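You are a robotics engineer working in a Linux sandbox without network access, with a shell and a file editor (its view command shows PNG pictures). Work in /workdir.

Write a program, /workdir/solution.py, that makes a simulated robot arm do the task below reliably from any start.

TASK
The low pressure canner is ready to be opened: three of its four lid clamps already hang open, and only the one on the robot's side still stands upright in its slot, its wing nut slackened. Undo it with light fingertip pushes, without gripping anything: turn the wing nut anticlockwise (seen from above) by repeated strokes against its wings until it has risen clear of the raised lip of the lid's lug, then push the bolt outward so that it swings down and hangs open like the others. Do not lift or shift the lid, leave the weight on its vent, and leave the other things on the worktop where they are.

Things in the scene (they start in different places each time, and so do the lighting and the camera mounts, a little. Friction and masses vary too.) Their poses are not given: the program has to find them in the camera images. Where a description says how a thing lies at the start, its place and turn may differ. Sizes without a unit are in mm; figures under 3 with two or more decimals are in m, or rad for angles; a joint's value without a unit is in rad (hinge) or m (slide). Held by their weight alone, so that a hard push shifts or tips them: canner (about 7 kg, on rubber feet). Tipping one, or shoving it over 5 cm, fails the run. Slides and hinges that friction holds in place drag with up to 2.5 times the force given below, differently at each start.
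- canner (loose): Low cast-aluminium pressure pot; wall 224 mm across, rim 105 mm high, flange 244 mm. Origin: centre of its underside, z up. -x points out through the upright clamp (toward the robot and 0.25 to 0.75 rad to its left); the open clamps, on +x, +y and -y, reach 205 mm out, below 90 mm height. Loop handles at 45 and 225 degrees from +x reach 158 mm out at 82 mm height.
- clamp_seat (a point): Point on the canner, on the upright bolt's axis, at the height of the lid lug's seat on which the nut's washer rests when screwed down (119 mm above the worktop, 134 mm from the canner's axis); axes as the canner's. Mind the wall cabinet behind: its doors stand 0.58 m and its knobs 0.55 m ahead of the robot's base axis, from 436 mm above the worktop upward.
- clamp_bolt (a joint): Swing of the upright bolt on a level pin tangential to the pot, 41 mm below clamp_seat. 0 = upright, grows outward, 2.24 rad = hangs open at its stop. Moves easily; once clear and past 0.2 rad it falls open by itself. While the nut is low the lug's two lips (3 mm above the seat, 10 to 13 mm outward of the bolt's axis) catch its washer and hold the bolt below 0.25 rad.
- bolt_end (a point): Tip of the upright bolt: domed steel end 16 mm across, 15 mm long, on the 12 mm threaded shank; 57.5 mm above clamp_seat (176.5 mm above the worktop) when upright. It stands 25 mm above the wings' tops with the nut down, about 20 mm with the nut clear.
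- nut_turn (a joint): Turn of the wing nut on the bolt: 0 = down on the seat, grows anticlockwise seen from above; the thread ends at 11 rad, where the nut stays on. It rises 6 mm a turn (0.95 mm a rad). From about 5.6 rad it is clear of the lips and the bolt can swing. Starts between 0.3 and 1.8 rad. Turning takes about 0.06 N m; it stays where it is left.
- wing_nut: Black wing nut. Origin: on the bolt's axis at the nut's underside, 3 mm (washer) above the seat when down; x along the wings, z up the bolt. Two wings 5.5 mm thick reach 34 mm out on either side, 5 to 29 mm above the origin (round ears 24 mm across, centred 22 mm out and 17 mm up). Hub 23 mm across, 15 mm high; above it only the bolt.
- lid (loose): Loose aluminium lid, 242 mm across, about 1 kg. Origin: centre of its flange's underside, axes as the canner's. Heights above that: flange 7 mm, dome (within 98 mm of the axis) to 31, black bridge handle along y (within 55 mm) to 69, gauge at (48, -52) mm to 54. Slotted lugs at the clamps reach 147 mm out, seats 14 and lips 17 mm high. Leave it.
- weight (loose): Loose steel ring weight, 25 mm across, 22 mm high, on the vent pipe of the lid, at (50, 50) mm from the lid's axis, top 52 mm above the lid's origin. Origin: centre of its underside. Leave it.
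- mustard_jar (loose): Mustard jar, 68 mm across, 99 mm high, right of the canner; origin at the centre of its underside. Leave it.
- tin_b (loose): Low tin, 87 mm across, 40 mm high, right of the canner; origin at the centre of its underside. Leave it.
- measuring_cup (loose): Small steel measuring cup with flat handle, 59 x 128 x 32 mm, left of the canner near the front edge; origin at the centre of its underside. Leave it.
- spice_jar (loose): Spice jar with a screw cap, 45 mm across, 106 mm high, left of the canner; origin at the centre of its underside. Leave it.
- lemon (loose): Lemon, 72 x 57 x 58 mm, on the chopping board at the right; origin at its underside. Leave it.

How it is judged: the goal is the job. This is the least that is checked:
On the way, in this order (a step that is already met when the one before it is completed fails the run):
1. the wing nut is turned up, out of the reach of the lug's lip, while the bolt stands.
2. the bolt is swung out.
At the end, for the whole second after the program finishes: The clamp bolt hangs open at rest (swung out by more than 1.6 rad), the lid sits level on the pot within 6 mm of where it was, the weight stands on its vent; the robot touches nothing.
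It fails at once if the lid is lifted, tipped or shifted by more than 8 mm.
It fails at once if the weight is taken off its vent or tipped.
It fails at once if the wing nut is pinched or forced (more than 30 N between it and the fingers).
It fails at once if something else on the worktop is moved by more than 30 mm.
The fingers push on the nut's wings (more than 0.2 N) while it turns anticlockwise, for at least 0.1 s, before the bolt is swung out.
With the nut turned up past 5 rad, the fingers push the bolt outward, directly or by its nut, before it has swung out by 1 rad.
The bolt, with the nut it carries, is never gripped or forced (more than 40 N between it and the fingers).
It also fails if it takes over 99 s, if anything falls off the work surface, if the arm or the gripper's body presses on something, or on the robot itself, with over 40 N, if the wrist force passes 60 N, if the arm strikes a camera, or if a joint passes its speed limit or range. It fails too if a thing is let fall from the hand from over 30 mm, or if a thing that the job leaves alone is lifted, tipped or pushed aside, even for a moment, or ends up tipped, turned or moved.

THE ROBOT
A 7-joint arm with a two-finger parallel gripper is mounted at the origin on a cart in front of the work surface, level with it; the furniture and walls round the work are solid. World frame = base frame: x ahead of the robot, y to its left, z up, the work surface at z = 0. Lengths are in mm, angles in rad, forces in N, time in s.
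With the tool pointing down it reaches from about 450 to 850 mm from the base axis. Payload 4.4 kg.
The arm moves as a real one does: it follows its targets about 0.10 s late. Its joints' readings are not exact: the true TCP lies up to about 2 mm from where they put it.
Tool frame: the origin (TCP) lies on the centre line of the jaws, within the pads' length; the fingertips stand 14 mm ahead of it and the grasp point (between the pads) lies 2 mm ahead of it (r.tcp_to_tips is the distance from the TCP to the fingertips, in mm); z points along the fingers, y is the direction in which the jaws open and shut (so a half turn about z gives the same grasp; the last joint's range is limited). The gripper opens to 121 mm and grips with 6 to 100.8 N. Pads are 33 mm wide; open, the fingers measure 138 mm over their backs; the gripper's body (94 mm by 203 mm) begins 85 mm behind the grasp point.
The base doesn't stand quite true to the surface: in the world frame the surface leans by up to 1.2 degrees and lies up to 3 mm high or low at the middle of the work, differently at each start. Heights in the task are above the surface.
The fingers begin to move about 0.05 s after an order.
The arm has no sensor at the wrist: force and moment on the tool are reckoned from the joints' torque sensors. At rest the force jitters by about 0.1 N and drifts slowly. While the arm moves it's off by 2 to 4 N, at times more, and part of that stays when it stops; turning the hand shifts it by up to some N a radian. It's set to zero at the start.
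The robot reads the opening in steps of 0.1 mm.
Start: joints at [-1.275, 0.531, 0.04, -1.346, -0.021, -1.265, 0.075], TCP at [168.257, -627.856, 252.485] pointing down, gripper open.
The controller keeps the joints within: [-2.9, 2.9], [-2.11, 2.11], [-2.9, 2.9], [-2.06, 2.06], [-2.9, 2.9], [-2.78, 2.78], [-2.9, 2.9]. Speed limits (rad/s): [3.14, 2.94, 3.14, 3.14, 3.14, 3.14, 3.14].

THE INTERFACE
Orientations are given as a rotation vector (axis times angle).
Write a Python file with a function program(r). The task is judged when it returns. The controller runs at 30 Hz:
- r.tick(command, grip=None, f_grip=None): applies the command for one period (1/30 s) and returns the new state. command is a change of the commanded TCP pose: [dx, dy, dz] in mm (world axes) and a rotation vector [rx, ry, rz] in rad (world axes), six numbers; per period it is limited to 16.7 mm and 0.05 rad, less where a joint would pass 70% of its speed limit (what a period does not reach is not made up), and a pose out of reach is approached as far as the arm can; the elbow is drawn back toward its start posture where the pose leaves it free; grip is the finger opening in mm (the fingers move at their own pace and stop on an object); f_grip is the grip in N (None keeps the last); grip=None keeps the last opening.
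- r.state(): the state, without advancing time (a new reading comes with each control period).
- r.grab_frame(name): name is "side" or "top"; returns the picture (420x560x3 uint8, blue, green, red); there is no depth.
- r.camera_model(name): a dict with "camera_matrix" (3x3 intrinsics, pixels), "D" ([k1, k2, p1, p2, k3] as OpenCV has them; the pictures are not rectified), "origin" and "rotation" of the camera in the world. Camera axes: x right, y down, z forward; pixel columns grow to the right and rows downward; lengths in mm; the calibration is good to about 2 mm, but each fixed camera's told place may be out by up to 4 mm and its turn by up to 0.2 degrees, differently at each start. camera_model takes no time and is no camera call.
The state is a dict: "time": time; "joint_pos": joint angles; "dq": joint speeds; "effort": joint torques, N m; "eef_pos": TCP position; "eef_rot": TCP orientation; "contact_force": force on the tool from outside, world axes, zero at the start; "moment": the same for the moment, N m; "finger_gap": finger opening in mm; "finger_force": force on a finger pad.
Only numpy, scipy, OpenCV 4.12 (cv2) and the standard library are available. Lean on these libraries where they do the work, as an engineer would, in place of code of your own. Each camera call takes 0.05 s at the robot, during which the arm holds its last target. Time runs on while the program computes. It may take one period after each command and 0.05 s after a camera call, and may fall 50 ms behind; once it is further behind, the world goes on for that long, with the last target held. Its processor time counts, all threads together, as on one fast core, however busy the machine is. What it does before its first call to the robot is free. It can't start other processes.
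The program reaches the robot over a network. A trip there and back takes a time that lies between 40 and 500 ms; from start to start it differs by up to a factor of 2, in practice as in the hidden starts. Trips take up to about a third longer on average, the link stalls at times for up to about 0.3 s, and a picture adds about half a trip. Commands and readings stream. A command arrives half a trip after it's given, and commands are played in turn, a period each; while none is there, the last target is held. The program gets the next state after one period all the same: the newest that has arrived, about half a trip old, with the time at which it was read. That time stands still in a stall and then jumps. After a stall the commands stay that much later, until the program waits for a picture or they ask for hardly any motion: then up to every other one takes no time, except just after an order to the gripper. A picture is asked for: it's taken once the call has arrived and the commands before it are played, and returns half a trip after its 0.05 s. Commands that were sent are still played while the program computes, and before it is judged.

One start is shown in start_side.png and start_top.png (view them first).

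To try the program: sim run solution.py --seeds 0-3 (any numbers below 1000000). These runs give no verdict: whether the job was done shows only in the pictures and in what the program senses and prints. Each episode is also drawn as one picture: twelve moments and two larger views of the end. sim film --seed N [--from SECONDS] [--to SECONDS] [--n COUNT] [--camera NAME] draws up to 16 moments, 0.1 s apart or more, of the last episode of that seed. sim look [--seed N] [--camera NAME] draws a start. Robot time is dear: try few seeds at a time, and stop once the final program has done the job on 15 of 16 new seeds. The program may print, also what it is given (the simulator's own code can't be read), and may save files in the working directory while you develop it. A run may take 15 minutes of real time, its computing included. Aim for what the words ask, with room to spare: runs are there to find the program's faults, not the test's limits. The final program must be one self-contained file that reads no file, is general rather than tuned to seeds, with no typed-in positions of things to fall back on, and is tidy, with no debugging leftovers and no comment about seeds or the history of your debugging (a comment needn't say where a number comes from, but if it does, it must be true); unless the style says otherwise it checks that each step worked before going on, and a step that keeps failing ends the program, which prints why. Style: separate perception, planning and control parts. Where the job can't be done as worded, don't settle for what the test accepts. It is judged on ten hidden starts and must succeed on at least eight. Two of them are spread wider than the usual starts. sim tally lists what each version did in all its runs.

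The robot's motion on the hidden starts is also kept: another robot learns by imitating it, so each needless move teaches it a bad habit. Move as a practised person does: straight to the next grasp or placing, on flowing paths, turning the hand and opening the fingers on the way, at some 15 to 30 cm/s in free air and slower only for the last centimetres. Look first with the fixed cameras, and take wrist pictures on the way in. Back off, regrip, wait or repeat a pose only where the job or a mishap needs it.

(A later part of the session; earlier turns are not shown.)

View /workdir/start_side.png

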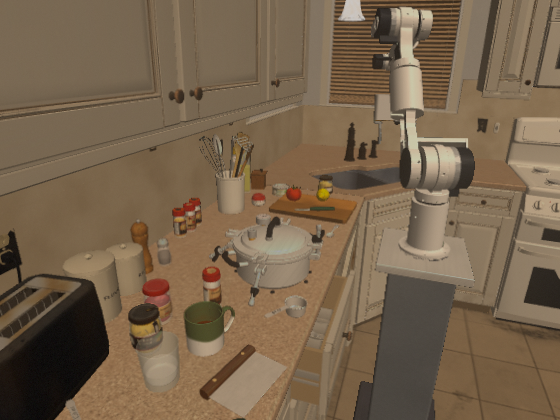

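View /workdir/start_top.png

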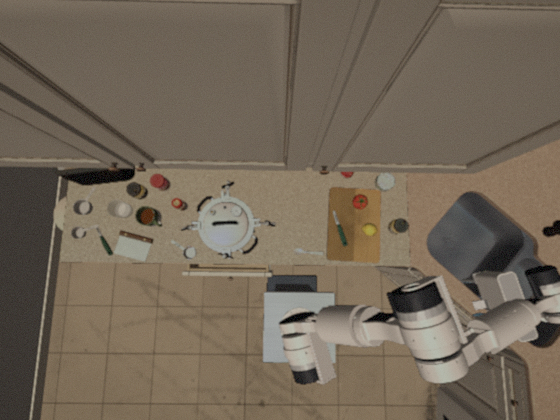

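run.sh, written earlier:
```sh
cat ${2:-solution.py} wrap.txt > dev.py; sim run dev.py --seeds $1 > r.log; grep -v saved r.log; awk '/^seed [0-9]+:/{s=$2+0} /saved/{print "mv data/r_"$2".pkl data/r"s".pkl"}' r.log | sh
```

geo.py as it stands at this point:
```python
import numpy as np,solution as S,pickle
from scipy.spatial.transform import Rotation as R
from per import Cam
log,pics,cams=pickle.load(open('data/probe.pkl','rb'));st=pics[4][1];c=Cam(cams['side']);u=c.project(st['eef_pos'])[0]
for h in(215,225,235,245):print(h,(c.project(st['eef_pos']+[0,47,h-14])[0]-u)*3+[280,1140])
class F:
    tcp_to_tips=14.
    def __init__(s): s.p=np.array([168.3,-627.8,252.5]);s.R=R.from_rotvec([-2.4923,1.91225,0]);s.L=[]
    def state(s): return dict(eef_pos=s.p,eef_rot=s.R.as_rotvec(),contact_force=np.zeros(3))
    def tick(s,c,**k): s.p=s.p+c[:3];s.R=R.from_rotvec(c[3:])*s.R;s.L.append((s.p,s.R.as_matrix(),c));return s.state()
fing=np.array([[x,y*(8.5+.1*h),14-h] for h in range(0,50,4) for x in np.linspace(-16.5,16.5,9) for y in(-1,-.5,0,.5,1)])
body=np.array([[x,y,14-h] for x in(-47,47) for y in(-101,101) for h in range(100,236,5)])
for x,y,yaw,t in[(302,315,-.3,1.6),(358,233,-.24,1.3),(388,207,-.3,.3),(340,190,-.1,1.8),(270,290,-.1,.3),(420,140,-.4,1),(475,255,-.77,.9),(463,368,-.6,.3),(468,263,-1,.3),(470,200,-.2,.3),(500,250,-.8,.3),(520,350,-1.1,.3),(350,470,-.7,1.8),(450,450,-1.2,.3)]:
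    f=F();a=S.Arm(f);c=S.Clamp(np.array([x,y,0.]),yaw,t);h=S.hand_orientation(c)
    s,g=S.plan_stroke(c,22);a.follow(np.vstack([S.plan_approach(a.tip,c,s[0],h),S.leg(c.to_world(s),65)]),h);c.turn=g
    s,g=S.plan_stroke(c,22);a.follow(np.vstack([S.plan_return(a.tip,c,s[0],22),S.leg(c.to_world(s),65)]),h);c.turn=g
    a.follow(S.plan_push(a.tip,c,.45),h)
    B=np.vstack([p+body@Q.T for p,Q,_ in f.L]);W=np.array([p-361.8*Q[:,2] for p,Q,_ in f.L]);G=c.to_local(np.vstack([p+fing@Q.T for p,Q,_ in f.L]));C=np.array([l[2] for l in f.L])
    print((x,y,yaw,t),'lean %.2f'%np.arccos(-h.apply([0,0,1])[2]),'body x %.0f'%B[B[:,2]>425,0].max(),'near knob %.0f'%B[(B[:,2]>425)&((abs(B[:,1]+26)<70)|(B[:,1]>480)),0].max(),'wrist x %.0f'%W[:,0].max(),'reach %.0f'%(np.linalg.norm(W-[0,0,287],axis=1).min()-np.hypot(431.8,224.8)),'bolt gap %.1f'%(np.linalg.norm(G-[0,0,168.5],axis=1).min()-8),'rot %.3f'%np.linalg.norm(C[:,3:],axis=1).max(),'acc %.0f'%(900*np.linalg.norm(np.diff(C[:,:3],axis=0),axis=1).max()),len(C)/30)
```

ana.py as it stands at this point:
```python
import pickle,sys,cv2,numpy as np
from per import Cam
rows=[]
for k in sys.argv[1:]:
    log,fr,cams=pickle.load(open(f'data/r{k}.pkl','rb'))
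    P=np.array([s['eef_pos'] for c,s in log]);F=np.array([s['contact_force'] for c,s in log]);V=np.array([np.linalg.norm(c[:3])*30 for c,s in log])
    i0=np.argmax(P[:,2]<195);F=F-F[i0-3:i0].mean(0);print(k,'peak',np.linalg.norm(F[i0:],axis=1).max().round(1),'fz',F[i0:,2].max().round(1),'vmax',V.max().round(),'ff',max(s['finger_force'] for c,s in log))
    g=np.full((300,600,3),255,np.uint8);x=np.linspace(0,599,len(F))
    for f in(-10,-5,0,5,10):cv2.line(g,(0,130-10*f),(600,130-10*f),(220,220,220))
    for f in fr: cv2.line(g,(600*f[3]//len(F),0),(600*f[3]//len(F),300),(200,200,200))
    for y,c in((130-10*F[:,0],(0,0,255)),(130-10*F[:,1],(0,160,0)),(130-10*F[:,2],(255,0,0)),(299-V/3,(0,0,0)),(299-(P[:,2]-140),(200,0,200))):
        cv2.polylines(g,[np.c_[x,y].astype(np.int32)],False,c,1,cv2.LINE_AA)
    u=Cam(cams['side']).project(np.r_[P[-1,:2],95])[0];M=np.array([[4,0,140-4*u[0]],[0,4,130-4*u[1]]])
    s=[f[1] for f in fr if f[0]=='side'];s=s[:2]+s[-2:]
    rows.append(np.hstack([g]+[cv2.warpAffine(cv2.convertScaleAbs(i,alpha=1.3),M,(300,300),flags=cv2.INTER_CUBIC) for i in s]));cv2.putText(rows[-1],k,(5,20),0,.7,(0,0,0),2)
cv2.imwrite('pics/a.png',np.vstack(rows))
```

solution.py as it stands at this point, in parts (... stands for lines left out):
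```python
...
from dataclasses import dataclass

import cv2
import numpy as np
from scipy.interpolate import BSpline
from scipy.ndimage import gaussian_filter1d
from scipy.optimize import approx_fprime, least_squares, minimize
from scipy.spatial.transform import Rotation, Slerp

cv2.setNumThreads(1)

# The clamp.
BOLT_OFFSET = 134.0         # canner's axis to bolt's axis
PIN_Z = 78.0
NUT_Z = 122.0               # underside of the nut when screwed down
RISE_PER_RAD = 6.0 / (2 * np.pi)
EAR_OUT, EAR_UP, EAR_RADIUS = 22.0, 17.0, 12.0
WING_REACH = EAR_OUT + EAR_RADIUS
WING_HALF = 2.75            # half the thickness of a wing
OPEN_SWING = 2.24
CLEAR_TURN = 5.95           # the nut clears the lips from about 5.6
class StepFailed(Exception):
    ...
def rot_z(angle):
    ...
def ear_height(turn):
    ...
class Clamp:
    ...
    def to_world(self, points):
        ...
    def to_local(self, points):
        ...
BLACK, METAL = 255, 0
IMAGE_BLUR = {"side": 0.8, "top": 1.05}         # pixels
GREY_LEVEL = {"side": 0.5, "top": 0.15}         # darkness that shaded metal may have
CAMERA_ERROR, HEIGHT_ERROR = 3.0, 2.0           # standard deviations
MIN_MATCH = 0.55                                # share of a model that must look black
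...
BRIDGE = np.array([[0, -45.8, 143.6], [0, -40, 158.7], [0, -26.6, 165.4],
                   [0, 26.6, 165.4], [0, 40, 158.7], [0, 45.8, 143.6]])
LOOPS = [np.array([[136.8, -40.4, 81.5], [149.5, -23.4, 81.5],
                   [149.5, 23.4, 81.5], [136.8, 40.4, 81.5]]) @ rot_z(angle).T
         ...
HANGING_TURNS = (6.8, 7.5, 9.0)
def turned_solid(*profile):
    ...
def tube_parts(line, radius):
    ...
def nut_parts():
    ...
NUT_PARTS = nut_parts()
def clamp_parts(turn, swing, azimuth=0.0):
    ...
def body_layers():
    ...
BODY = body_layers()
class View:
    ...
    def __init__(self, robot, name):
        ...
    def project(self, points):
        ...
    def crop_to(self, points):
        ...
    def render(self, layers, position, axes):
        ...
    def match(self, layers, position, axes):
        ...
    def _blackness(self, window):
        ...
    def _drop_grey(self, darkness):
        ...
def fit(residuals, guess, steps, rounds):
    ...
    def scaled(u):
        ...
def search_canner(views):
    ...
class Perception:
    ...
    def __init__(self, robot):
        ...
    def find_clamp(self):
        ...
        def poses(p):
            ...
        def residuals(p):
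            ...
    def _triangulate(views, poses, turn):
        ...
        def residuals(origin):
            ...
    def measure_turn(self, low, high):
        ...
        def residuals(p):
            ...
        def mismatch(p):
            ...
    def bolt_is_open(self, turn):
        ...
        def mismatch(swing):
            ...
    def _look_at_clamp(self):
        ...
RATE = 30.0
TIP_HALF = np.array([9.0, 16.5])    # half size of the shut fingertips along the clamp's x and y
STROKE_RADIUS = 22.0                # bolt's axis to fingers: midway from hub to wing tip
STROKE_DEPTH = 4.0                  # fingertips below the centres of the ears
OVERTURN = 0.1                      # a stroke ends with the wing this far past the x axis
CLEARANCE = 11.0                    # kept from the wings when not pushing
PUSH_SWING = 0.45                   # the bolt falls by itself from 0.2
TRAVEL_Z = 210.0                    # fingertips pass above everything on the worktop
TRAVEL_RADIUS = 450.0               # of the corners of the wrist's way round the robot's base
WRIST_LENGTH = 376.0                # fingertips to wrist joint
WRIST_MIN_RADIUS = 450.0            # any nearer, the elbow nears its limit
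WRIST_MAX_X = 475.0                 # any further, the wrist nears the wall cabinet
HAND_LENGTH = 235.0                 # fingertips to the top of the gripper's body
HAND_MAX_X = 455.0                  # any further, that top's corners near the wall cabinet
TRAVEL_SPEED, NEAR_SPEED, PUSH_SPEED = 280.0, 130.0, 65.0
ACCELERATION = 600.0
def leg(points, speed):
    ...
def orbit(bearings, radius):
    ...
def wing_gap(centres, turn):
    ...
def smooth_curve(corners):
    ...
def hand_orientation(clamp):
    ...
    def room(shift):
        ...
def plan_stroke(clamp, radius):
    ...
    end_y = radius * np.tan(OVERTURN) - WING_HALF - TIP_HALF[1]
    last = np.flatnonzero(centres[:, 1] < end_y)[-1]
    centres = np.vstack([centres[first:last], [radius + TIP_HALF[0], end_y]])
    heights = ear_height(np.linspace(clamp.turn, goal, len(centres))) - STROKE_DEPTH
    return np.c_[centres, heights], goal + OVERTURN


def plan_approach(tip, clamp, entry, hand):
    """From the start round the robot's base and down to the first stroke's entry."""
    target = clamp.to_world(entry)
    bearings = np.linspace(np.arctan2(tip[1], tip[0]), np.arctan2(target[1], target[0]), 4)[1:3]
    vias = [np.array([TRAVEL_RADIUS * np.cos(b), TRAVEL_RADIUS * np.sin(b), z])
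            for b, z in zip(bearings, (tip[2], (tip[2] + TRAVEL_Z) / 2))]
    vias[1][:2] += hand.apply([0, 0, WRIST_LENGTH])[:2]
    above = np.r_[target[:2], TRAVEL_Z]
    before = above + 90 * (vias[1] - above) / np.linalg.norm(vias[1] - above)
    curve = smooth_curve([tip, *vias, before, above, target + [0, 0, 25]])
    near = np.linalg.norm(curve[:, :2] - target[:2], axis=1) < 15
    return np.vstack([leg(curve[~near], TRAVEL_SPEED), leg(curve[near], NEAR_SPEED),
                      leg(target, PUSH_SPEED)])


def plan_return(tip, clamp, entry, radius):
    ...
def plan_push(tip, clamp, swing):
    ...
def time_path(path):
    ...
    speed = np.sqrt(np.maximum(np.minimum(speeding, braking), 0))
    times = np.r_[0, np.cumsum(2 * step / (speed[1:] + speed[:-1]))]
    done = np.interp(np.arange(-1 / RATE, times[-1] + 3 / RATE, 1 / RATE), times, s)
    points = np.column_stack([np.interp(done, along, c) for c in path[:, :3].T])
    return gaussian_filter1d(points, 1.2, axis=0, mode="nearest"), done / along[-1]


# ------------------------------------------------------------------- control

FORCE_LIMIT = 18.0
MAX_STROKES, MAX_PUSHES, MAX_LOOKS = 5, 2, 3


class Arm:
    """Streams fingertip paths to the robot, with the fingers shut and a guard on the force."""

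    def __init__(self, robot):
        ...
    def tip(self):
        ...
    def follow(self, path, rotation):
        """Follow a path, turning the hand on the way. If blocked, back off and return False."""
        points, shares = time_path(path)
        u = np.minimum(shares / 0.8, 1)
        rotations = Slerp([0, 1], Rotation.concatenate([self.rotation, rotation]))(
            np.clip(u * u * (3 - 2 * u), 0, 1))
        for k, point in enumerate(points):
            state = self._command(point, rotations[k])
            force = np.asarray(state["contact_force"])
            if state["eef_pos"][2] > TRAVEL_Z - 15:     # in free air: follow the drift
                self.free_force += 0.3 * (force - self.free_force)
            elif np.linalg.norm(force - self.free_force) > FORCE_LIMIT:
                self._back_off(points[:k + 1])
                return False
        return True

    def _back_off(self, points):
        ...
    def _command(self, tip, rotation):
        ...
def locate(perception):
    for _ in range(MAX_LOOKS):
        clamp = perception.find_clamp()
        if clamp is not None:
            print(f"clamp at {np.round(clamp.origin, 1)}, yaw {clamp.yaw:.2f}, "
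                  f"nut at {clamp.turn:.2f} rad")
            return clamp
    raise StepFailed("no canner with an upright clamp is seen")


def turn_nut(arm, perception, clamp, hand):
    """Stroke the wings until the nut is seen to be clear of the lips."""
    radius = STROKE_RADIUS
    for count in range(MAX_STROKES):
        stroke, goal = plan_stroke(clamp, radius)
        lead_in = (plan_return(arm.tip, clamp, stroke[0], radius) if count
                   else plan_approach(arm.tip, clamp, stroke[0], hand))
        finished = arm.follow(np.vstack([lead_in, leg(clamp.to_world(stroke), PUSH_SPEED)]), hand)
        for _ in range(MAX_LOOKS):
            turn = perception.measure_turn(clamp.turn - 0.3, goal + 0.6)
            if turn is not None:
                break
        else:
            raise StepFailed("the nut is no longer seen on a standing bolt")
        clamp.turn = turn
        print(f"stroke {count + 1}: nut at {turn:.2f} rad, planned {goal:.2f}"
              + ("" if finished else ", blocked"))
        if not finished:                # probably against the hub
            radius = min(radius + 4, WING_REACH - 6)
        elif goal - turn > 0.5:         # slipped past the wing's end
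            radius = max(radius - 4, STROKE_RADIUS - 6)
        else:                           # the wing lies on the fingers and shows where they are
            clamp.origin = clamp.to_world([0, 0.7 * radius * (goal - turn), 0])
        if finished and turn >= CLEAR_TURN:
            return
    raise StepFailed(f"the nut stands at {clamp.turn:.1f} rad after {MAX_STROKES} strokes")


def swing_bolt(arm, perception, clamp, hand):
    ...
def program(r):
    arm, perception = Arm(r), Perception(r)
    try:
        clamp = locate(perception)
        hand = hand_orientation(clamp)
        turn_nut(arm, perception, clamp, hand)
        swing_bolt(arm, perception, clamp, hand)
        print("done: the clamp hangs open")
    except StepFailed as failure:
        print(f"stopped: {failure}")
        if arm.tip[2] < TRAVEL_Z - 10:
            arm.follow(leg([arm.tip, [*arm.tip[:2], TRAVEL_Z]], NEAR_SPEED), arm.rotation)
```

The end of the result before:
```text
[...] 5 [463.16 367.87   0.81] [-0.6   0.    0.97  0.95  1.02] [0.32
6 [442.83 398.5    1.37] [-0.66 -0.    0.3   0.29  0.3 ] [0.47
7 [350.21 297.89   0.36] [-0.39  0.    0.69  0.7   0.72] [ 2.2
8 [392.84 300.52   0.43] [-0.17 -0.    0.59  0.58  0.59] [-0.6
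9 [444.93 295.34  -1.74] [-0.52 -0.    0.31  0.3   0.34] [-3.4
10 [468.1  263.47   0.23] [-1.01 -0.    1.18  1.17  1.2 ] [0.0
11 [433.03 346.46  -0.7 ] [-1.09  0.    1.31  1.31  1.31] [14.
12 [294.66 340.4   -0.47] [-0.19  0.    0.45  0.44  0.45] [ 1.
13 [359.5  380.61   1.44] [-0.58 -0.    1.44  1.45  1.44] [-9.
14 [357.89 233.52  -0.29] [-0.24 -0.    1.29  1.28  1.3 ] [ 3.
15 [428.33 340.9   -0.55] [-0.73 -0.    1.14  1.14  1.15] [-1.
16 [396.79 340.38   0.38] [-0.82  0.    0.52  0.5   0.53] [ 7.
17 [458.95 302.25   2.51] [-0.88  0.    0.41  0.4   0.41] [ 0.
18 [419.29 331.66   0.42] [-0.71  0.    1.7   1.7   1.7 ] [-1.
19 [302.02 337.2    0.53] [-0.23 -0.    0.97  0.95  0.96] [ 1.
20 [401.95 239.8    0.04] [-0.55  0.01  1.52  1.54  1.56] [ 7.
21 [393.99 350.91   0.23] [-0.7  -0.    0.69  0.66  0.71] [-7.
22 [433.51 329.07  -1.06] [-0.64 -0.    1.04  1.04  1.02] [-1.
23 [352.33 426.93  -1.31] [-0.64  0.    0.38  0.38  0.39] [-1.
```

```bash
cd /workdir; python3 - <<'E'
s=open('solution.py').read()
def rep(a,b):
    global s
    assert s.count(a)==1,a
    s=s.replace(a,b)
rep("def plan_approach(tip, clamp, entry, hand):","def plan_approach(tip, clamp, entry):")
rep("    vias[1][:2] += hand.apply([0, 0, WRIST_LENGTH])[:2]\n","")
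rep("plan_approach(arm.tip, clamp, stroke[0], hand)","plan_approach(arm.tip, clamp, stroke[0])")
rep("TRAVEL_RADIUS = 450.0               # of the corners of the wrist's way","TRAVEL_RADIUS = 435.0               # of the corners of the way")
rep('''        u = np.minimum(shares / 0.8, 1)
        rotations = Slerp([0, 1], Rotation.concatenate([self.rotation, rotation]))(
            np.clip(u * u * (3 - 2 * u), 0, 1))
''','''        rotations = turn_hand(self.rotation, rotation, shares)
''')
rep("import Rotation, Slerp","import Rotation")
rep('''

# ------------------------------------------------------------------- control''','''

def turn_hand(start, end, shares):
    """Orientations along a way: an even turn about the vertical, and the lean near the end."""
    def ramp(begin, finish):
        return gaussian_filter1d(np.interp(shares, [begin, finish], [0, 1]), 3, mode="nearest")

    change = end * start.inv()
    yaw = np.array([0, 0, change.as_euler("zyx")[0]])
    lean = (change * Rotation.from_rotvec(-yaw)).as_rotvec()
    return (Rotation.from_rotvec(np.outer(ramp(0.62, 0.92), lean))
            * Rotation.from_rotvec(np.outer(ramp(0, 0.9), yaw)))


# ------------------------------------------------------------------- control''')
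rep('''    yaw = np.array([0, 0, change.as_euler("zyx")[0]])
''','''    anticlockwise = (change.as_euler("zyx")[0] + 1) % (2 * np.pi) - 1   # as the arm swings
    yaw = np.array([0, 0, anticlockwise])
''')
open('solution.py','w').write(s)
E
sed -i 's/c,st\[0\],h))/c,st[0]))/' off.py; sed -i 's/c,s\[0\],h)/c,s[0])/; s/    a.follow(S.plan_push/    n=len(f.L);a.follow(S.plan_push/; s/fing@Q.T for p,Q,_ in f.L/fing@Q.T for p,Q,_ in f.L[:n]/' geo.py; python3 geo.py
```

```text
215 [252.15 811.35]
225 [251.94 790.73]
235 [251.73 769.86]
245 [251.51 748.75]
Traceback (most recent call last):
  File "/workdir/geo.py", line 19, in <module>
    print((x,y,yaw,t),'lean %.2f'%np.arccos(-h.apply([0,0,1])[2]),'body x %.0f'%B[B[:,2]>425,0].max(),'near knob %.0f'%B[(B[:,2]>425)&((abs(B[:,1]+26)<70)|(B[:,1]>480)),0].max(),'wrist x %.0f'%W[:,0].max(),'reach %.0f'%(np.linalg.norm(W-[0,0,287],axis=1).min()-np.hypot(431.8,224.8)),'bolt gap %.1f'%(np.linalg.norm(G-[0,0,168.5],axis=1).min()-8),'rot %.3f'%np.linalg.norm(C[:,3:],axis=1).max(),'acc %.0f'%(900*np.linalg.norm(np.diff(C[:,:3],axis=0),axis=1).max()),len(C)/30)
                                                                                ~~~~~~~~~~~~~~~~~~~^^
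ValueError: zero-size array to reduction operation maximum which has no identity
```

```bash
cd /workdir; sed -n 13,18p geo.py; python3 - <<'E'
try: exec(open('geo.py').read())
except Exception as e: print(e,len(f.L),B.shape,B[:,2].max(),f.L[0],f.L[50])
E
```

```text
for x,y,yaw,t in[(302,315,-.3,1.6),(358,233,-.24,1.3),(388,207,-.3,.3),(340,190,-.1,1.8),(270,290,-.1,.3),(420,140,-.4,1),(475,255,-.77,.9),(463,368,-.6,.3),(468,263,-1,.3),(470,200,-.2,.3),(500,250,-.8,.3),(520,350,-1.1,.3),(350,470,-.7,1.8),(450,450,-1.2,.3)]:
    f=F();a=S.Arm(f);c=S.Clamp(np.array([x,y,0.]),yaw,t);h=S.hand_orientation(c)
    s,g=S.plan_stroke(c,22);a.follow(np.vstack([S.plan_approach(a.tip,c,s[0]),S.leg(c.to_world(s),65)]),h);c.turn=g
    s,g=S.plan_stroke(c,22);a.follow(np.vstack([S.plan_return(a.tip,c,s[0],22),S.leg(c.to_world(s),65)]),h);c.turn=g
    n=len(f.L);a.follow(S.plan_push(a.tip,c,.45),h)
    B=np.vstack([p+body@Q.T for p,Q,_ in f.L]);W=np.array([p-361.8*Q[:,2] for p,Q,_ in f.L]);G=c.to_local(np.vstack([p+fing@Q.T for p,Q,_ in f.L[:n]]));C=np.array([l[2] for l in f.L])
215 [252.15 811.35]
225 [251.94 790.73]
235 [251.73 769.86]
245 [251.51 748.75]
zero-size array to reduction operation maximum which has no identity 338 (37856, 3) 400.4950930922123 (array([ 168.33, -627.75,  252.5 ]), array([[ 1., -0., -0.],
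       [ 0.,  1., -0.],
       [ 0.,  0.,  1.]]), array([ 0.03,  0.05, -0.  ,  2.49, -1.91,  0.  ])) (array([ 334.01, -272.64,  250.24]), array([[ 0.54, -0.84,  0.  ],
       [ 0.84,  0.54, -0.  ],
       [ 0.  ,  0.  ,  1.  ]]), array([ 3.6 ,  8.61, -0.14,  0.  ,  0.  ,  0.02]))
```

```bash
cd /workdir; sed -i 's/ramp(0, 0.9), yaw)))/ramp(0, 0.84), yaw)) * start)/; s/ramp(0.62, 0.92)/ramp(0.58, 0.8)/' solution.py; python3 geo.py
```

```text
215 [252.15 811.35]
225 [251.94 790.73]
235 [251.73 769.86]
245 [251.51 748.75]
(302, 315, -0.3, 1.6) lean 0.14 body x 513 near knob 513 wrist x 417 reach 13 bolt gap 9.1 rot 0.026 acc 1538 11.266666666666667
(358, 233, -0.24, 1.3) lean 0.17 body x 525 near knob 525 wrist x 459 reach 12 bolt gap 7.5 rot 0.028 acc 1538 11.366666666666667
(388, 207, -0.3, 0.3) lean 0.14 body x 524 near knob 524 wrist x 471 reach 13 bolt gap 8.7 rot 0.026 acc 1538 11.933333333333334
(340, 190, -0.1, 1.8) lean 0.27 body x 536 near knob 536 wrist x 470 reach 8 bolt gap 5.6 rot 0.033 acc 1538 10.666666666666666
(270, 290, -0.1, 0.3) lean 0.25 body x 509 near knob 509 wrist x 410 reach 7 bolt gap 5.5 rot 0.026 acc 1538 12.366666666666667
(420, 140, -0.4, 1) lean 0.28 body x 532 near knob 519 wrist x 472 reach 8 bolt gap 5.9 rot 0.030 acc 1538 11.366666666666667
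(475, 255, -0.77, 0.9) lean 0.11 body x 557 near knob 521 wrist x 476 reach 30 bolt gap 9.6 rot 0.021 acc 1538 11.866666666666667
(463, 368, -0.6, 0.3) lean 0.09 body x 553 near knob 516 wrist x 473 reach 33 bolt gap 9.6 rot 0.020 acc 1538 12.5
(468, 263, -1, 0.3) lean 0.09 body x 546 near knob 513 wrist x 476 reach 34 bolt gap 10.0 rot 0.018 acc 1538 12.166666666666666
(470, 200, -0.2, 0.3) lean 0.18 body x 550 near knob 534 wrist x 475 reach 15 bolt gap 7.3 rot 0.028 acc 1538 11.9
(500, 250, -0.8, 0.3) lean 0.19 body x 564 near knob 527 wrist x 471 reach 21 bolt gap 9.0 rot 0.021 acc 1538 12.133333333333333
(520, 350, -1.1, 0.3) lean 0.28 body x 556 near knob 505 wrist x 461 reach 35 bolt gap 9.8 rot 0.018 acc 1538 12.5
(350, 470, -0.7, 1.8) lean 0.00 body x 483 near knob 482 wrist x 409 reach 28 bolt gap 10.4 rot 0.019 acc 1538 11.7
(450, 450, -1.2, 0.3) lean 0.04 body x 533 near knob 489 wrist x 475 reach 32 bolt gap 10.4 rot 0.014 acc 1538 12.8
```

```bash
cd /workdir; sh run.sh 9,11,14,17 | grep -v drawn; python3 ana.py 9 11 14 17
```

View /workdir/pics/a.png

```text
seed 9: ran (15.62 s, 0.48 s of it while the program computed)
  peaks (forces smoothed over 0.04 s; joint_speed as a share of its limit): {'wrist_N': 4.36, 'joint_speed': 0.18}
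  printed:
    clamp at [444.9 295.3  -1.7], yaw -0.52, nut at 0.31 rad
    stroke 1: nut at 3.23 rad, planned 3.24
    stroke 2: nut at 6.37 rad, planned 6.38
    done: the clamp hangs open
    q4 -2.017
seed 11: ran (15.46 s, 0.37 s of it while the program computed)
  peaks (forces smoothed over 0.04 s; joint_speed as a share of its limit): {'wrist_N': 4.12, 'joint_speed': 0.18}
  printed:
    clamp at [433.  346.5  -0.7], yaw -1.09, nut at 1.31 rad
    stroke 1: nut at 3.15 rad, planned 3.24
    stroke 2: nut at 6.33 rad, planned 6.38
    done: the clamp hangs open
    q4 -2.017
seed 14: ran (14.53 s, 0.33 s of it while the program computed)
  peaks (forces smoothed over 0.04 s; joint_speed as a share of its limit): {'wrist_N': 5.52, 'joint_speed': 0.19}
  printed:
    clamp at [ 3.579e+02  2.335e+02 -3.000e-01], yaw -0.24, nut at 1.29 rad
    stroke 1: nut at 3.27 rad, planned 3.24
    stroke 2: nut at 6.44 rad, planned 6.38
    done: the clamp hangs open
    q4 -2.043
seed 17: ran (15.84 s, 0.29 s of it while the program computed)
  peaks (forces smoothed over 0.04 s; joint_speed as a share of its limit): {'wrist_N': 4.13, 'joint_speed': 0.18}
  printed:
    clamp at [458.9 302.2   2.5], yaw -0.88, nut at 0.41 rad
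    stroke 1: nut at 3.10 rad, planned 3.24
    stroke 2: nut at 6.29 rad, planned 6.38
    done: the clamp hangs open
    q4 -2.013
4 run
9 peak 5.8 fz 0.6 vmax 280.0 ff 1.6806872216693591
11 peak 5.6 fz 0.8 vmax 280.0 ff 1.606173829495674
14 peak 6.8 fz 3.5 vmax 280.0 ff 2.179566891354625
17 peak 5.3 fz 2.8 vmax 280.0 ff 1.4742972504609497
```

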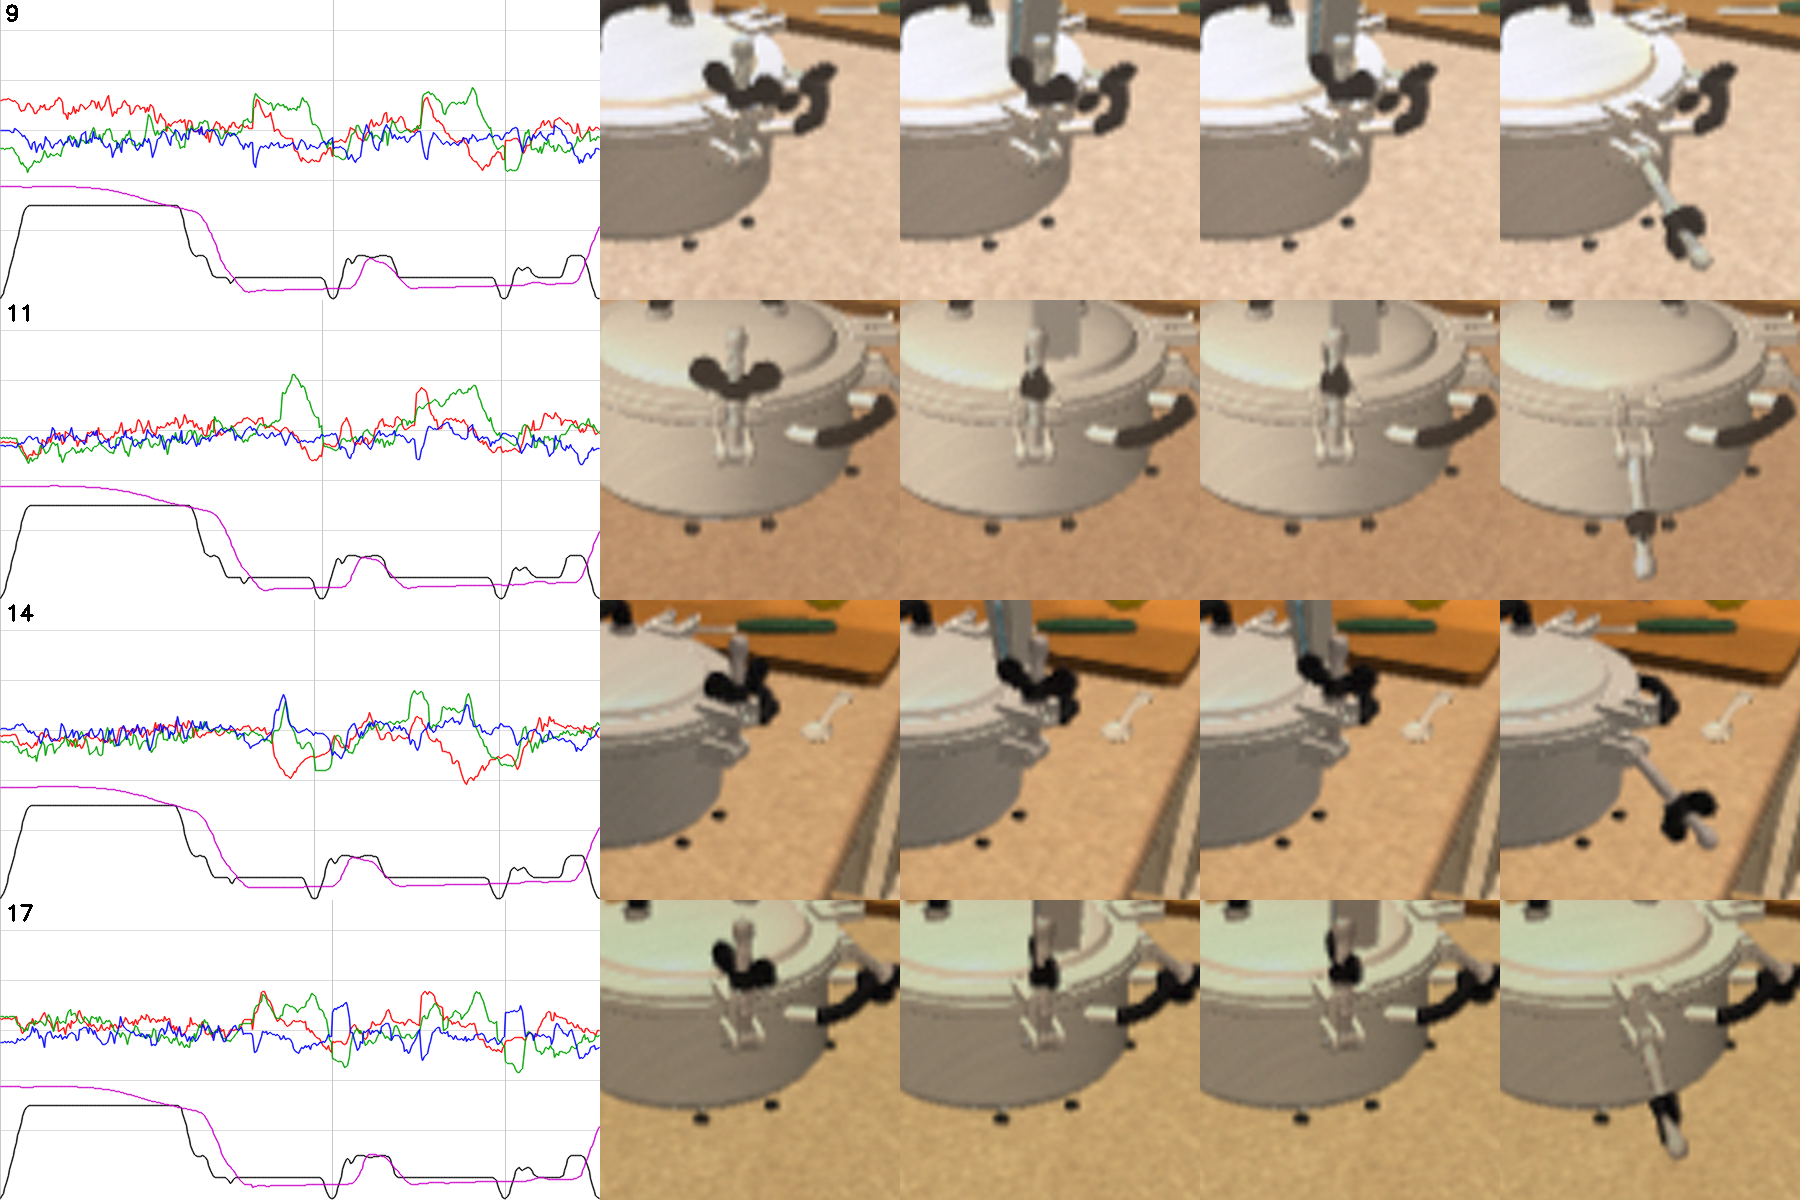

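```bash
cd /workdir; cat > lid.py <<'E'
import pickle,sys,numpy as np,solution as S
np.set_printoptions(suppress=True,linewidth=220,precision=2)
for k in sys.argv[1:]:
    log,fr,cams=pickle.load(open(f'data/r{k}.pkl','rb'))
    class F:
        i=0
        def camera_model(s,n): return cams[n]
        def grab_frame(s,n): s.i+=1;return fr[s.i-1][1]
    f=F();P=S.Perception(f);c=P.find_clamp();p,Q=P.side_pose;o=[]
    for i in(0,len(fr)-1):
        f.i=i;v=S.View(f,'side');v.crop_to(S.turned_solid((62,135),(62,178))+p)
        o.append(S.fit(lambda d:(v.render(S.BODY[2:],p+np.r_[d,0],Q)-v.blackness).ravel(),np.zeros(2),[.7,1],10))
    f.i=len(fr)-1;v=P._look_at_clamp();b=v.render(S.BODY,p,Q)
    sw=np.arange(0,2.5,.04);e=[((np.minimum(b+v.render([S.clamp_parts(6.38,s)],p,Q),1)-v.blackness)**2).sum() for s in sw]
    ff=np.array([s['finger_force'] for c,s in log[fr[-2][3]:]])
    print(k,'lid shift',o[1]-o[0],'swing %.2f margin %.0f'%(sw[np.argmin(e)],min(e[:15])-min(e)),'pad force in push',ff[20:][ff[20:]>0.01])
E
python3 lid.py 1 2 9 11 14 17
for d in "0,-12,3" "-6,7,-4"; do sed "s/^        hand = hand_orientation(clamp)/        clamp.origin = clamp.to_world([$d]); hand = hand_orientation(clamp)/" solution.py > inj.py; echo == $d; sh run.sh 9 inj.py | grep -v drawn; python3 lid.py 9; done
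```

```text
1 lid shift [-0.    0.01] swing 2.24 margin 116 pad force in push [0.37 0.41 0.35 0.26 0.22 0.17 0.12 0.09 0.06 0.03]
2 lid shift [0.   0.08] swing 2.24 margin 83 pad force in push [0.49 0.64 0.44 0.33 0.25 0.19 0.15 0.09 0.05 0.02]
9 lid shift [ 0.   -0.03] swing 2.24 margin 143 pad force in push [0.47 0.48 0.42 0.35 0.29 0.22 0.17 0.14 0.09 0.07 0.04]
11 lid shift [-0.06  0.3 ] swing 2.28 margin 70 pad force in push [0.58 0.46 0.37 0.28 0.22 0.16 0.12 0.09 0.06 0.02]
14 lid shift [ 0.01 -0.12] swing 2.24 margin 132 pad force in push [0.9  0.48 0.39 0.27 0.2  0.15 0.1  0.07 0.04 0.01]
17 lid shift [0.4  0.21] swing 2.24 margin 82 pad force in push [0.33 0.53 0.41 0.28 0.21 0.13 0.07 0.03]
== 0,-12,3
seed 9: ran (17.87 s, 0.38 s of it while the program computed)
  peaks (forces smoothed over 0.04 s; joint_speed as a share of its limit): {'wrist_N': 9.36, 'joint_speed': 0.18}
  printed:
    clamp at [444.9 295.3  -1.7], yaw -0.52, nut at 0.31 rad
    stroke 1: nut at 1.96 rad, planned 3.24
    stroke 2: nut at 2.78 rad, planned 3.24
    stroke 3: nut at 6.13 rad, planned 6.38
    done: the clamp hangs open
    q4 -2.017
1 run
9 lid shift [ 0.01 -0.04] swing 2.24 margin 153 pad force in push [0.5  0.51 0.42 0.33 0.27 0.23 0.19 0.13 0.09 0.06 0.04 0.02]
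== -6,7,-4
seed 9: ran (15.6 s, 0.5 s of it while the program computed)
  peaks (forces smoothed over 0.04 s; joint_speed as a share of its limit): {'wrist_N': 7.25, 'joint_speed': 0.18}
  printed:
    clamp at [444.9 295.3  -1.7], yaw -0.52, nut at 0.31 rad
    stroke 1: nut at 3.55 rad, planned 3.24
    stroke 2: nut at 6.47 rad, planned 6.38
    done: the clamp hangs open
    q4 -2.017
1 run
9 lid shift [-0.15  0.3 ] swing 2.24 margin 102 pad force in push [0.57 0.46 0.33 0.27 0.22 0.16 0.12 0.08 0.05 0.03]
```

```bash
cd /workdir; python3 - <<'E'
s=open('solution.py').read()
s=s.replace("{np.round(clamp.origin, 1)}","{clamp.origin.round(1).tolist()}")
open('solution.py','w').write(s)
E
sim run solution.py --seeds 1000-1007 > f1.log; sim run solution.py --seeds 1008-1015 > f2.log; cat f1.log f2.log | grep -v -e drawn -e printed | sed 's/(forces.*limit)//'
python3 - <<'E'
import re,cv2,numpy as np
fs=re.findall(r'picture: (\S+)',open('f1.log').read()+open('f2.log').read())
t=[cv2.resize(cv2.imread(f)[860:1030,790:1000],None,fx=2.2,fy=2.2,interpolation=cv2.INTER_CUBIC) for f in fs]
cv2.imwrite('pics/a.png',np.vstack([np.hstack(t[i:i+4]) for i in range(0,16,4)]))
E
```

View /workdir/pics/a.png

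```text
seed 1000: ran (15.37 s, 0.36 s of it while the program computed)
  peaks : {'wrist_N': 4.02, 'joint_speed': 0.18}
    clamp at [417.0, 315.5, -2.2], yaw -0.65, nut at 0.58 rad
    stroke 1: nut at 3.18 rad, planned 3.24
    stroke 2: nut at 6.33 rad, planned 6.38
    done: the clamp hangs open
seed 1001: ran (14.23 s, 0.22 s of it while the program computed)
  peaks : {'wrist_N': 5.12, 'joint_speed': 0.2}
    clamp at [361.6, 233.8, 0.1], yaw -0.26, nut at 1.47 rad
    stroke 1: nut at 2.98 rad, planned 3.24
    stroke 2: nut at 6.27 rad, planned 6.38
    done: the clamp hangs open
seed 1002: ran (14.83 s, 0.34 s of it while the program computed)
  peaks : {'wrist_N': 4.77, 'joint_speed': 0.18}
    clamp at [408.6, 220.2, -0.8], yaw -0.52, nut at 0.87 rad
    stroke 1: nut at 3.04 rad, planned 3.24
    stroke 2: nut at 6.27 rad, planned 6.38
    done: the clamp hangs open
seed 1003: ran (13.84 s, 0.35 s of it while the program computed)
  peaks : {'wrist_N': 4.82, 'joint_speed': 0.33}
    clamp at [395.6, 156.4, 0.8], yaw -0.45, nut at 1.35 rad
    stroke 1: nut at 3.18 rad, planned 3.24
    stroke 2: nut at 6.37 rad, planned 6.38
    done: the clamp hangs open
seed 1004: ran (15.17 s, 0.29 s of it while the program computed)
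  peaks : {'wrist_N': 5.4, 'joint_speed': 0.18}
    clamp at [417.3, 285.4, 1.0], yaw -0.87, nut at 0.35 rad
    stroke 1: nut at 3.04 rad, planned 3.24
    stroke 2: nut at 6.28 rad, planned 6.38
    done: the clamp hangs open
seed 1005: ran (15.2 s, 0.6 s of it while the program computed)
  peaks : {'wrist_N': 4.64, 'joint_speed': 0.22}
    clamp at [406.9, 187.4, -0.8], yaw -0.36, nut at 0.67 rad
    stroke 1: nut at 3.05 rad, planned 3.24
    stroke 2: nut at 6.29 rad, planned 6.38
    done: the clamp hangs open
seed 1006: ran (15.09 s, 0.29 s of it while the program computed)
  peaks : {'wrist_N': 4.04, 'joint_speed': 0.18}
    clamp at [408.6, 279.4, 0.4], yaw -0.85, nut at 0.41 rad
    stroke 1: nut at 3.21 rad, planned 3.24
    stroke 2: nut at 6.36 rad, planned 6.38
    done: the clamp hangs open
seed 1007: ran (15.48 s, 0.34 s of it while the program computed)
  peaks : {'wrist_N': 4.5, 'joint_speed': 0.2}
    clamp at [342.7, 425.3, 0.0], yaw -0.57, nut at 1.53 rad
    stroke 1: nut at 3.05 rad, planned 3.24
    stroke 2: nut at 6.30 rad, planned 6.38
    done: the clamp hangs open
8 run
seed 1008: ran (15.14 s, 0.44 s of it while the program computed)
  peaks : {'wrist_N': 4.42, 'joint_speed': 0.19}
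    clamp at [373.1, 335.6, 1.1], yaw -0.05, nut at 0.95 rad
    stroke 1: nut at 2.99 rad, planned 3.24
    stroke 2: nut at 6.28 rad, planned 6.38
    done: the clamp hangs open
seed 1009: ran (14.18 s, 0.31 s of it while the program computed)
  peaks : {'wrist_N': 5.17, 'joint_speed': 0.2}
    clamp at [406.7, 272.6, 0.0], yaw -0.85, nut at 1.46 rad
    stroke 1: nut at 3.11 rad, planned 3.24
    stroke 2: nut at 6.31 rad, planned 6.38
    done: the clamp hangs open
seed 1010: ran (14.92 s, 0.38 s of it while the program computed)
  peaks : {'wrist_N': 4.76, 'joint_speed': 0.18}
    clamp at [384.3, 221.2, -0.1], yaw -0.25, nut at 0.38 rad
    stroke 1: nut at 3.14 rad, planned 3.24
    stroke 2: nut at 6.36 rad, planned 6.38
    done: the clamp hangs open
seed 1011: ran (14.88 s, 0.33 s of it while the program computed)
  peaks : {'wrist_N': 4.78, 'joint_speed': 0.19}
    clamp at [322.8, 288.3, -0.2], yaw -0.48, nut at 1.03 rad
    stroke 1: nut at 3.20 rad, planned 3.24
    stroke 2: nut at 6.38 rad, planned 6.38
    done: the clamp hangs open
seed 1012: ran (15.62 s, 0.66 s of it while the program computed)
  peaks : {'wrist_N': 4.45, 'joint_speed': 0.2}
    clamp at [349.9, 399.5, -0.5], yaw -0.47, nut at 0.82 rad
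    stroke 1: nut at 3.08 rad, planned 3.24
    stroke 2: nut at 6.29 rad, planned 6.38
    done: the clamp hangs open
seed 1013: ran (14.73 s, 0.38 s of it while the program computed)
  peaks : {'wrist_N': 4.2, 'joint_speed': 0.22}
    clamp at [360.5, 312.9, 0.1], yaw -0.21, nut at 1.78 rad
    stroke 1: nut at 3.10 rad, planned 3.24
    stroke 2: nut at 6.30 rad, planned 6.38
    done: the clamp hangs open
seed 1014: ran (15.59 s, 0.42 s of it while the program computed)
  peaks : {'wrist_N': 5.25, 'joint_speed': 0.2}
    clamp at [291.4, 316.6, -0.8], yaw -0.32, nut at 0.81 rad
    stroke 1: nut at 3.10 rad, planned 3.24
    stroke 2: nut at 6.33 rad, planned 6.38
    done: the clamp hangs open
seed 1015: ran (15.17 s, 0.37 s of it while the program computed)
  peaks : {'wrist_N': 5.01, 'joint_speed': 0.2}
    clamp at [355.2, 382.4, 0.4], yaw -0.41, nut at 1.13 rad
    stroke 1: nut at 3.22 rad, planned 3.24
    stroke 2: nut at 6.36 rad, planned 6.38
    done: the clamp hangs open
8 run
```

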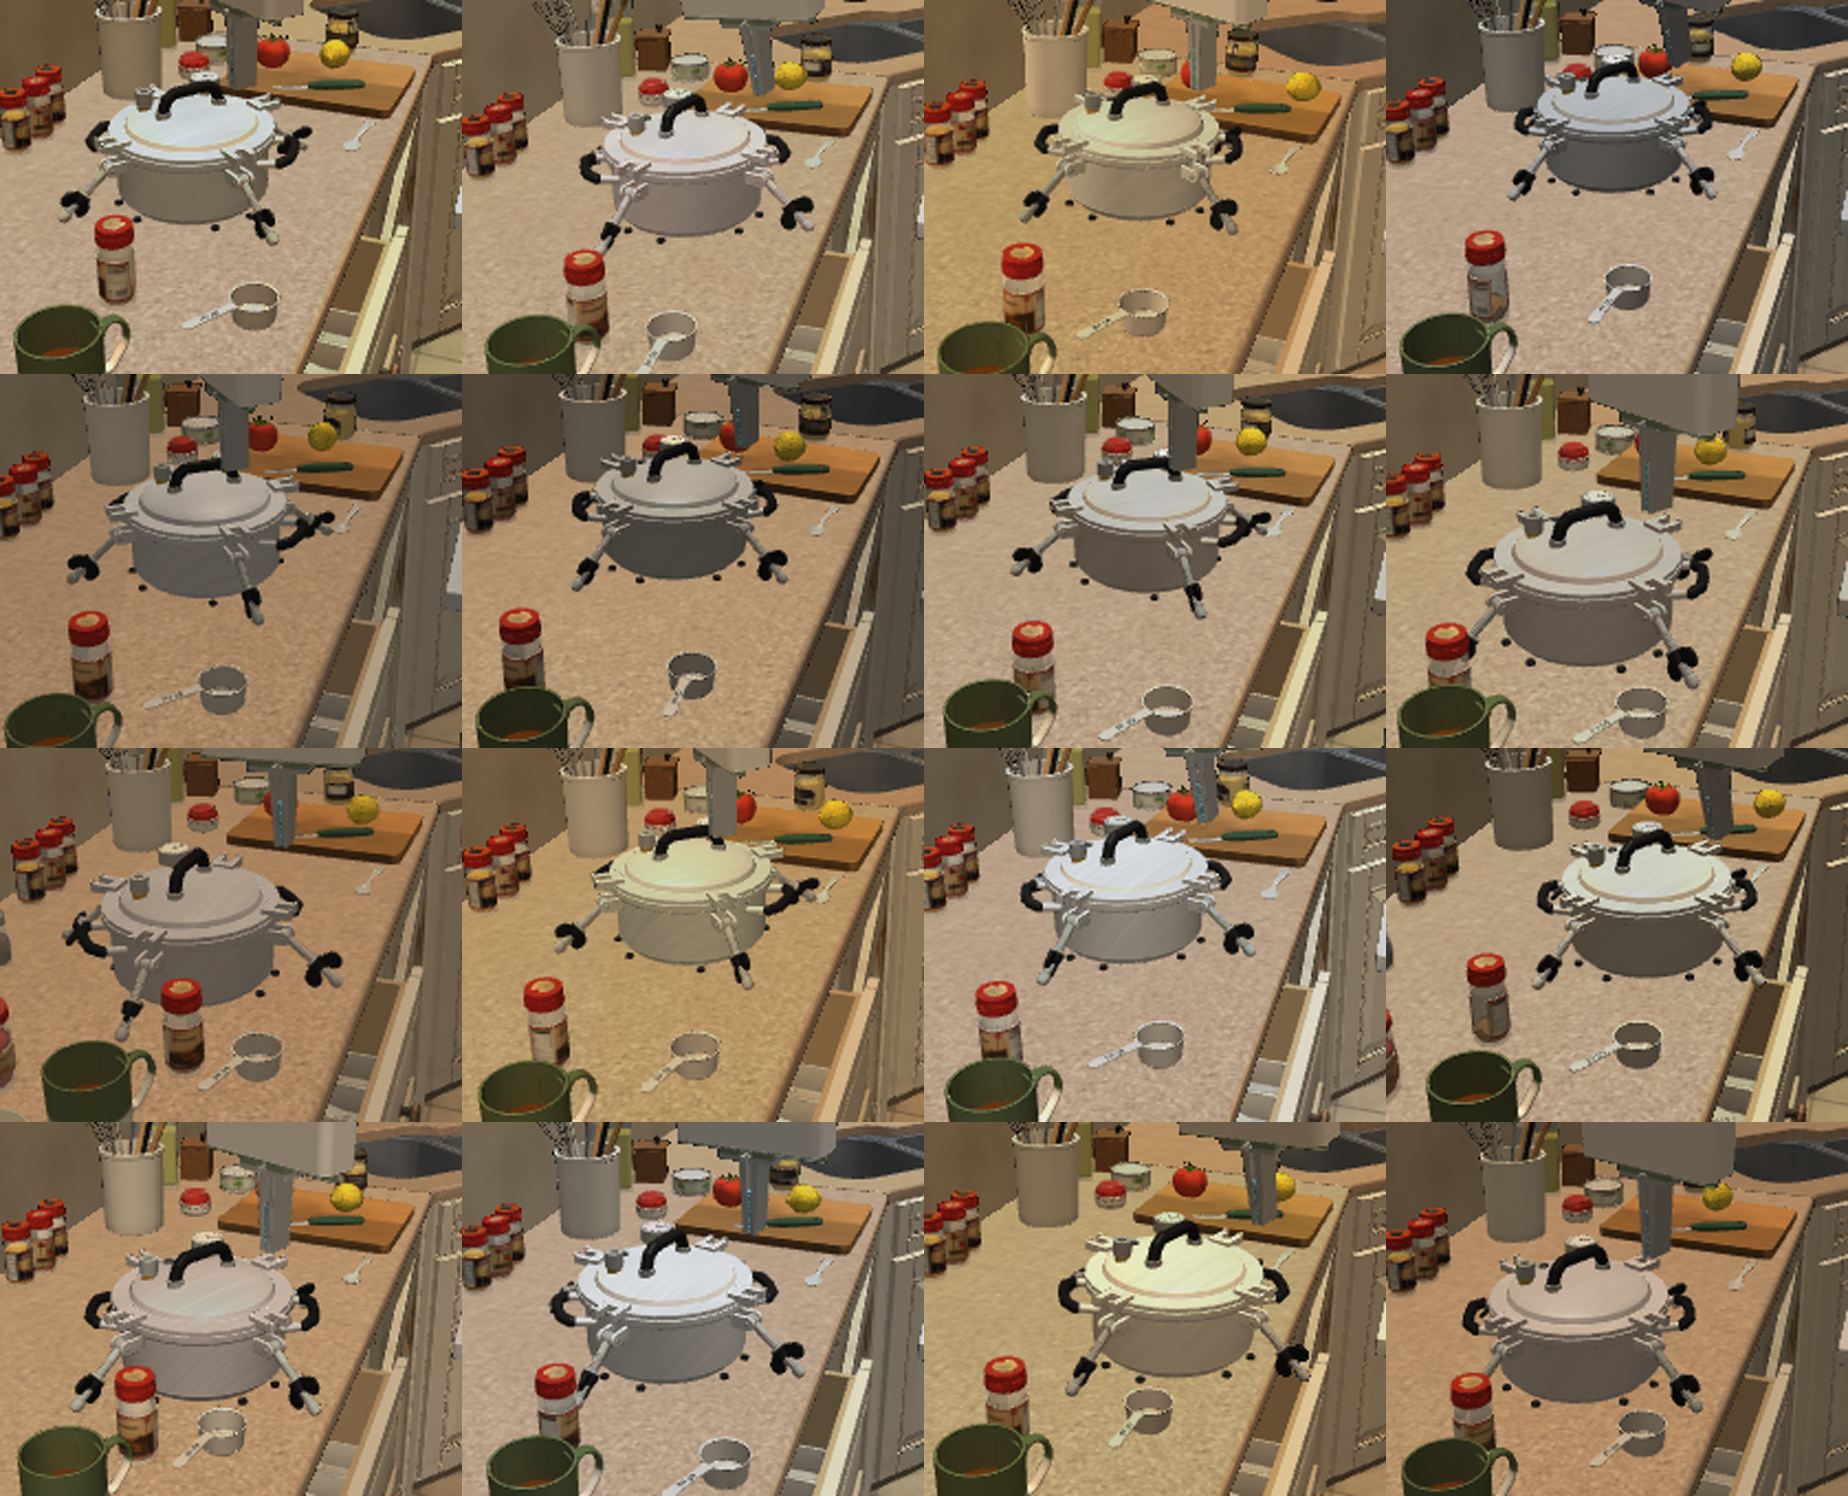

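```bash
cd /workdir; sim tally; grep -nE "seed|pickle|open\(|debug" solution.py; mkdir -p dev; mv ana.py dev.py geo.py grab.py inj.py kin.py lid.py off.py per.py probe.py shape.py v.py run.sh wrap.txt *.log data dev/; ls
```

```text
version 1, grab.py: 4 runs, on seeds 0-3; peak wrist force 0 N, highest fall 0 mm, largest shift of a thing to be left alone 0 mm
version 2, probe.py: 1 runs, on seeds 0; peak wrist force 1 N, highest fall 0 mm, largest shift of a thing to be left alone 0 mm
version 3, grab.py: 20 runs, on seeds 4-23; peak wrist force 0 N, highest fall 0 mm, largest shift of a thing to be left alone 0 mm
version 4, dev.py: 2 runs, on seeds 1-2; peak wrist force 4 N, highest fall 0 mm, largest shift of a thing to be left alone 0 mm
version 5, dev.py: 4 runs, on seeds 9,11,14,17; peak wrist force 6 N, highest fall 0 mm, largest shift of a thing to be left alone 0 mm
version 6, dev.py: 1 runs, on seeds 9; peak wrist force 9 N, highest fall 0 mm, largest shift of a thing to be left alone 0 mm
version 7, dev.py: 1 runs, on seeds 9; peak wrist force 7 N, highest fall 0 mm, largest shift of a thing to be left alone 0 mm
version 8, solution.py as it stands: 16 runs, on seeds 1000-1015; peak wrist force 5 N, highest fall 0 mm, largest shift of a thing to be left alone 0 mm
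310:    def bolt_is_open(self, turn):
579:        if perception.bolt_is_open(clamp.turn):
dev
pics
solution.py
start_side.png
start_top.png
```

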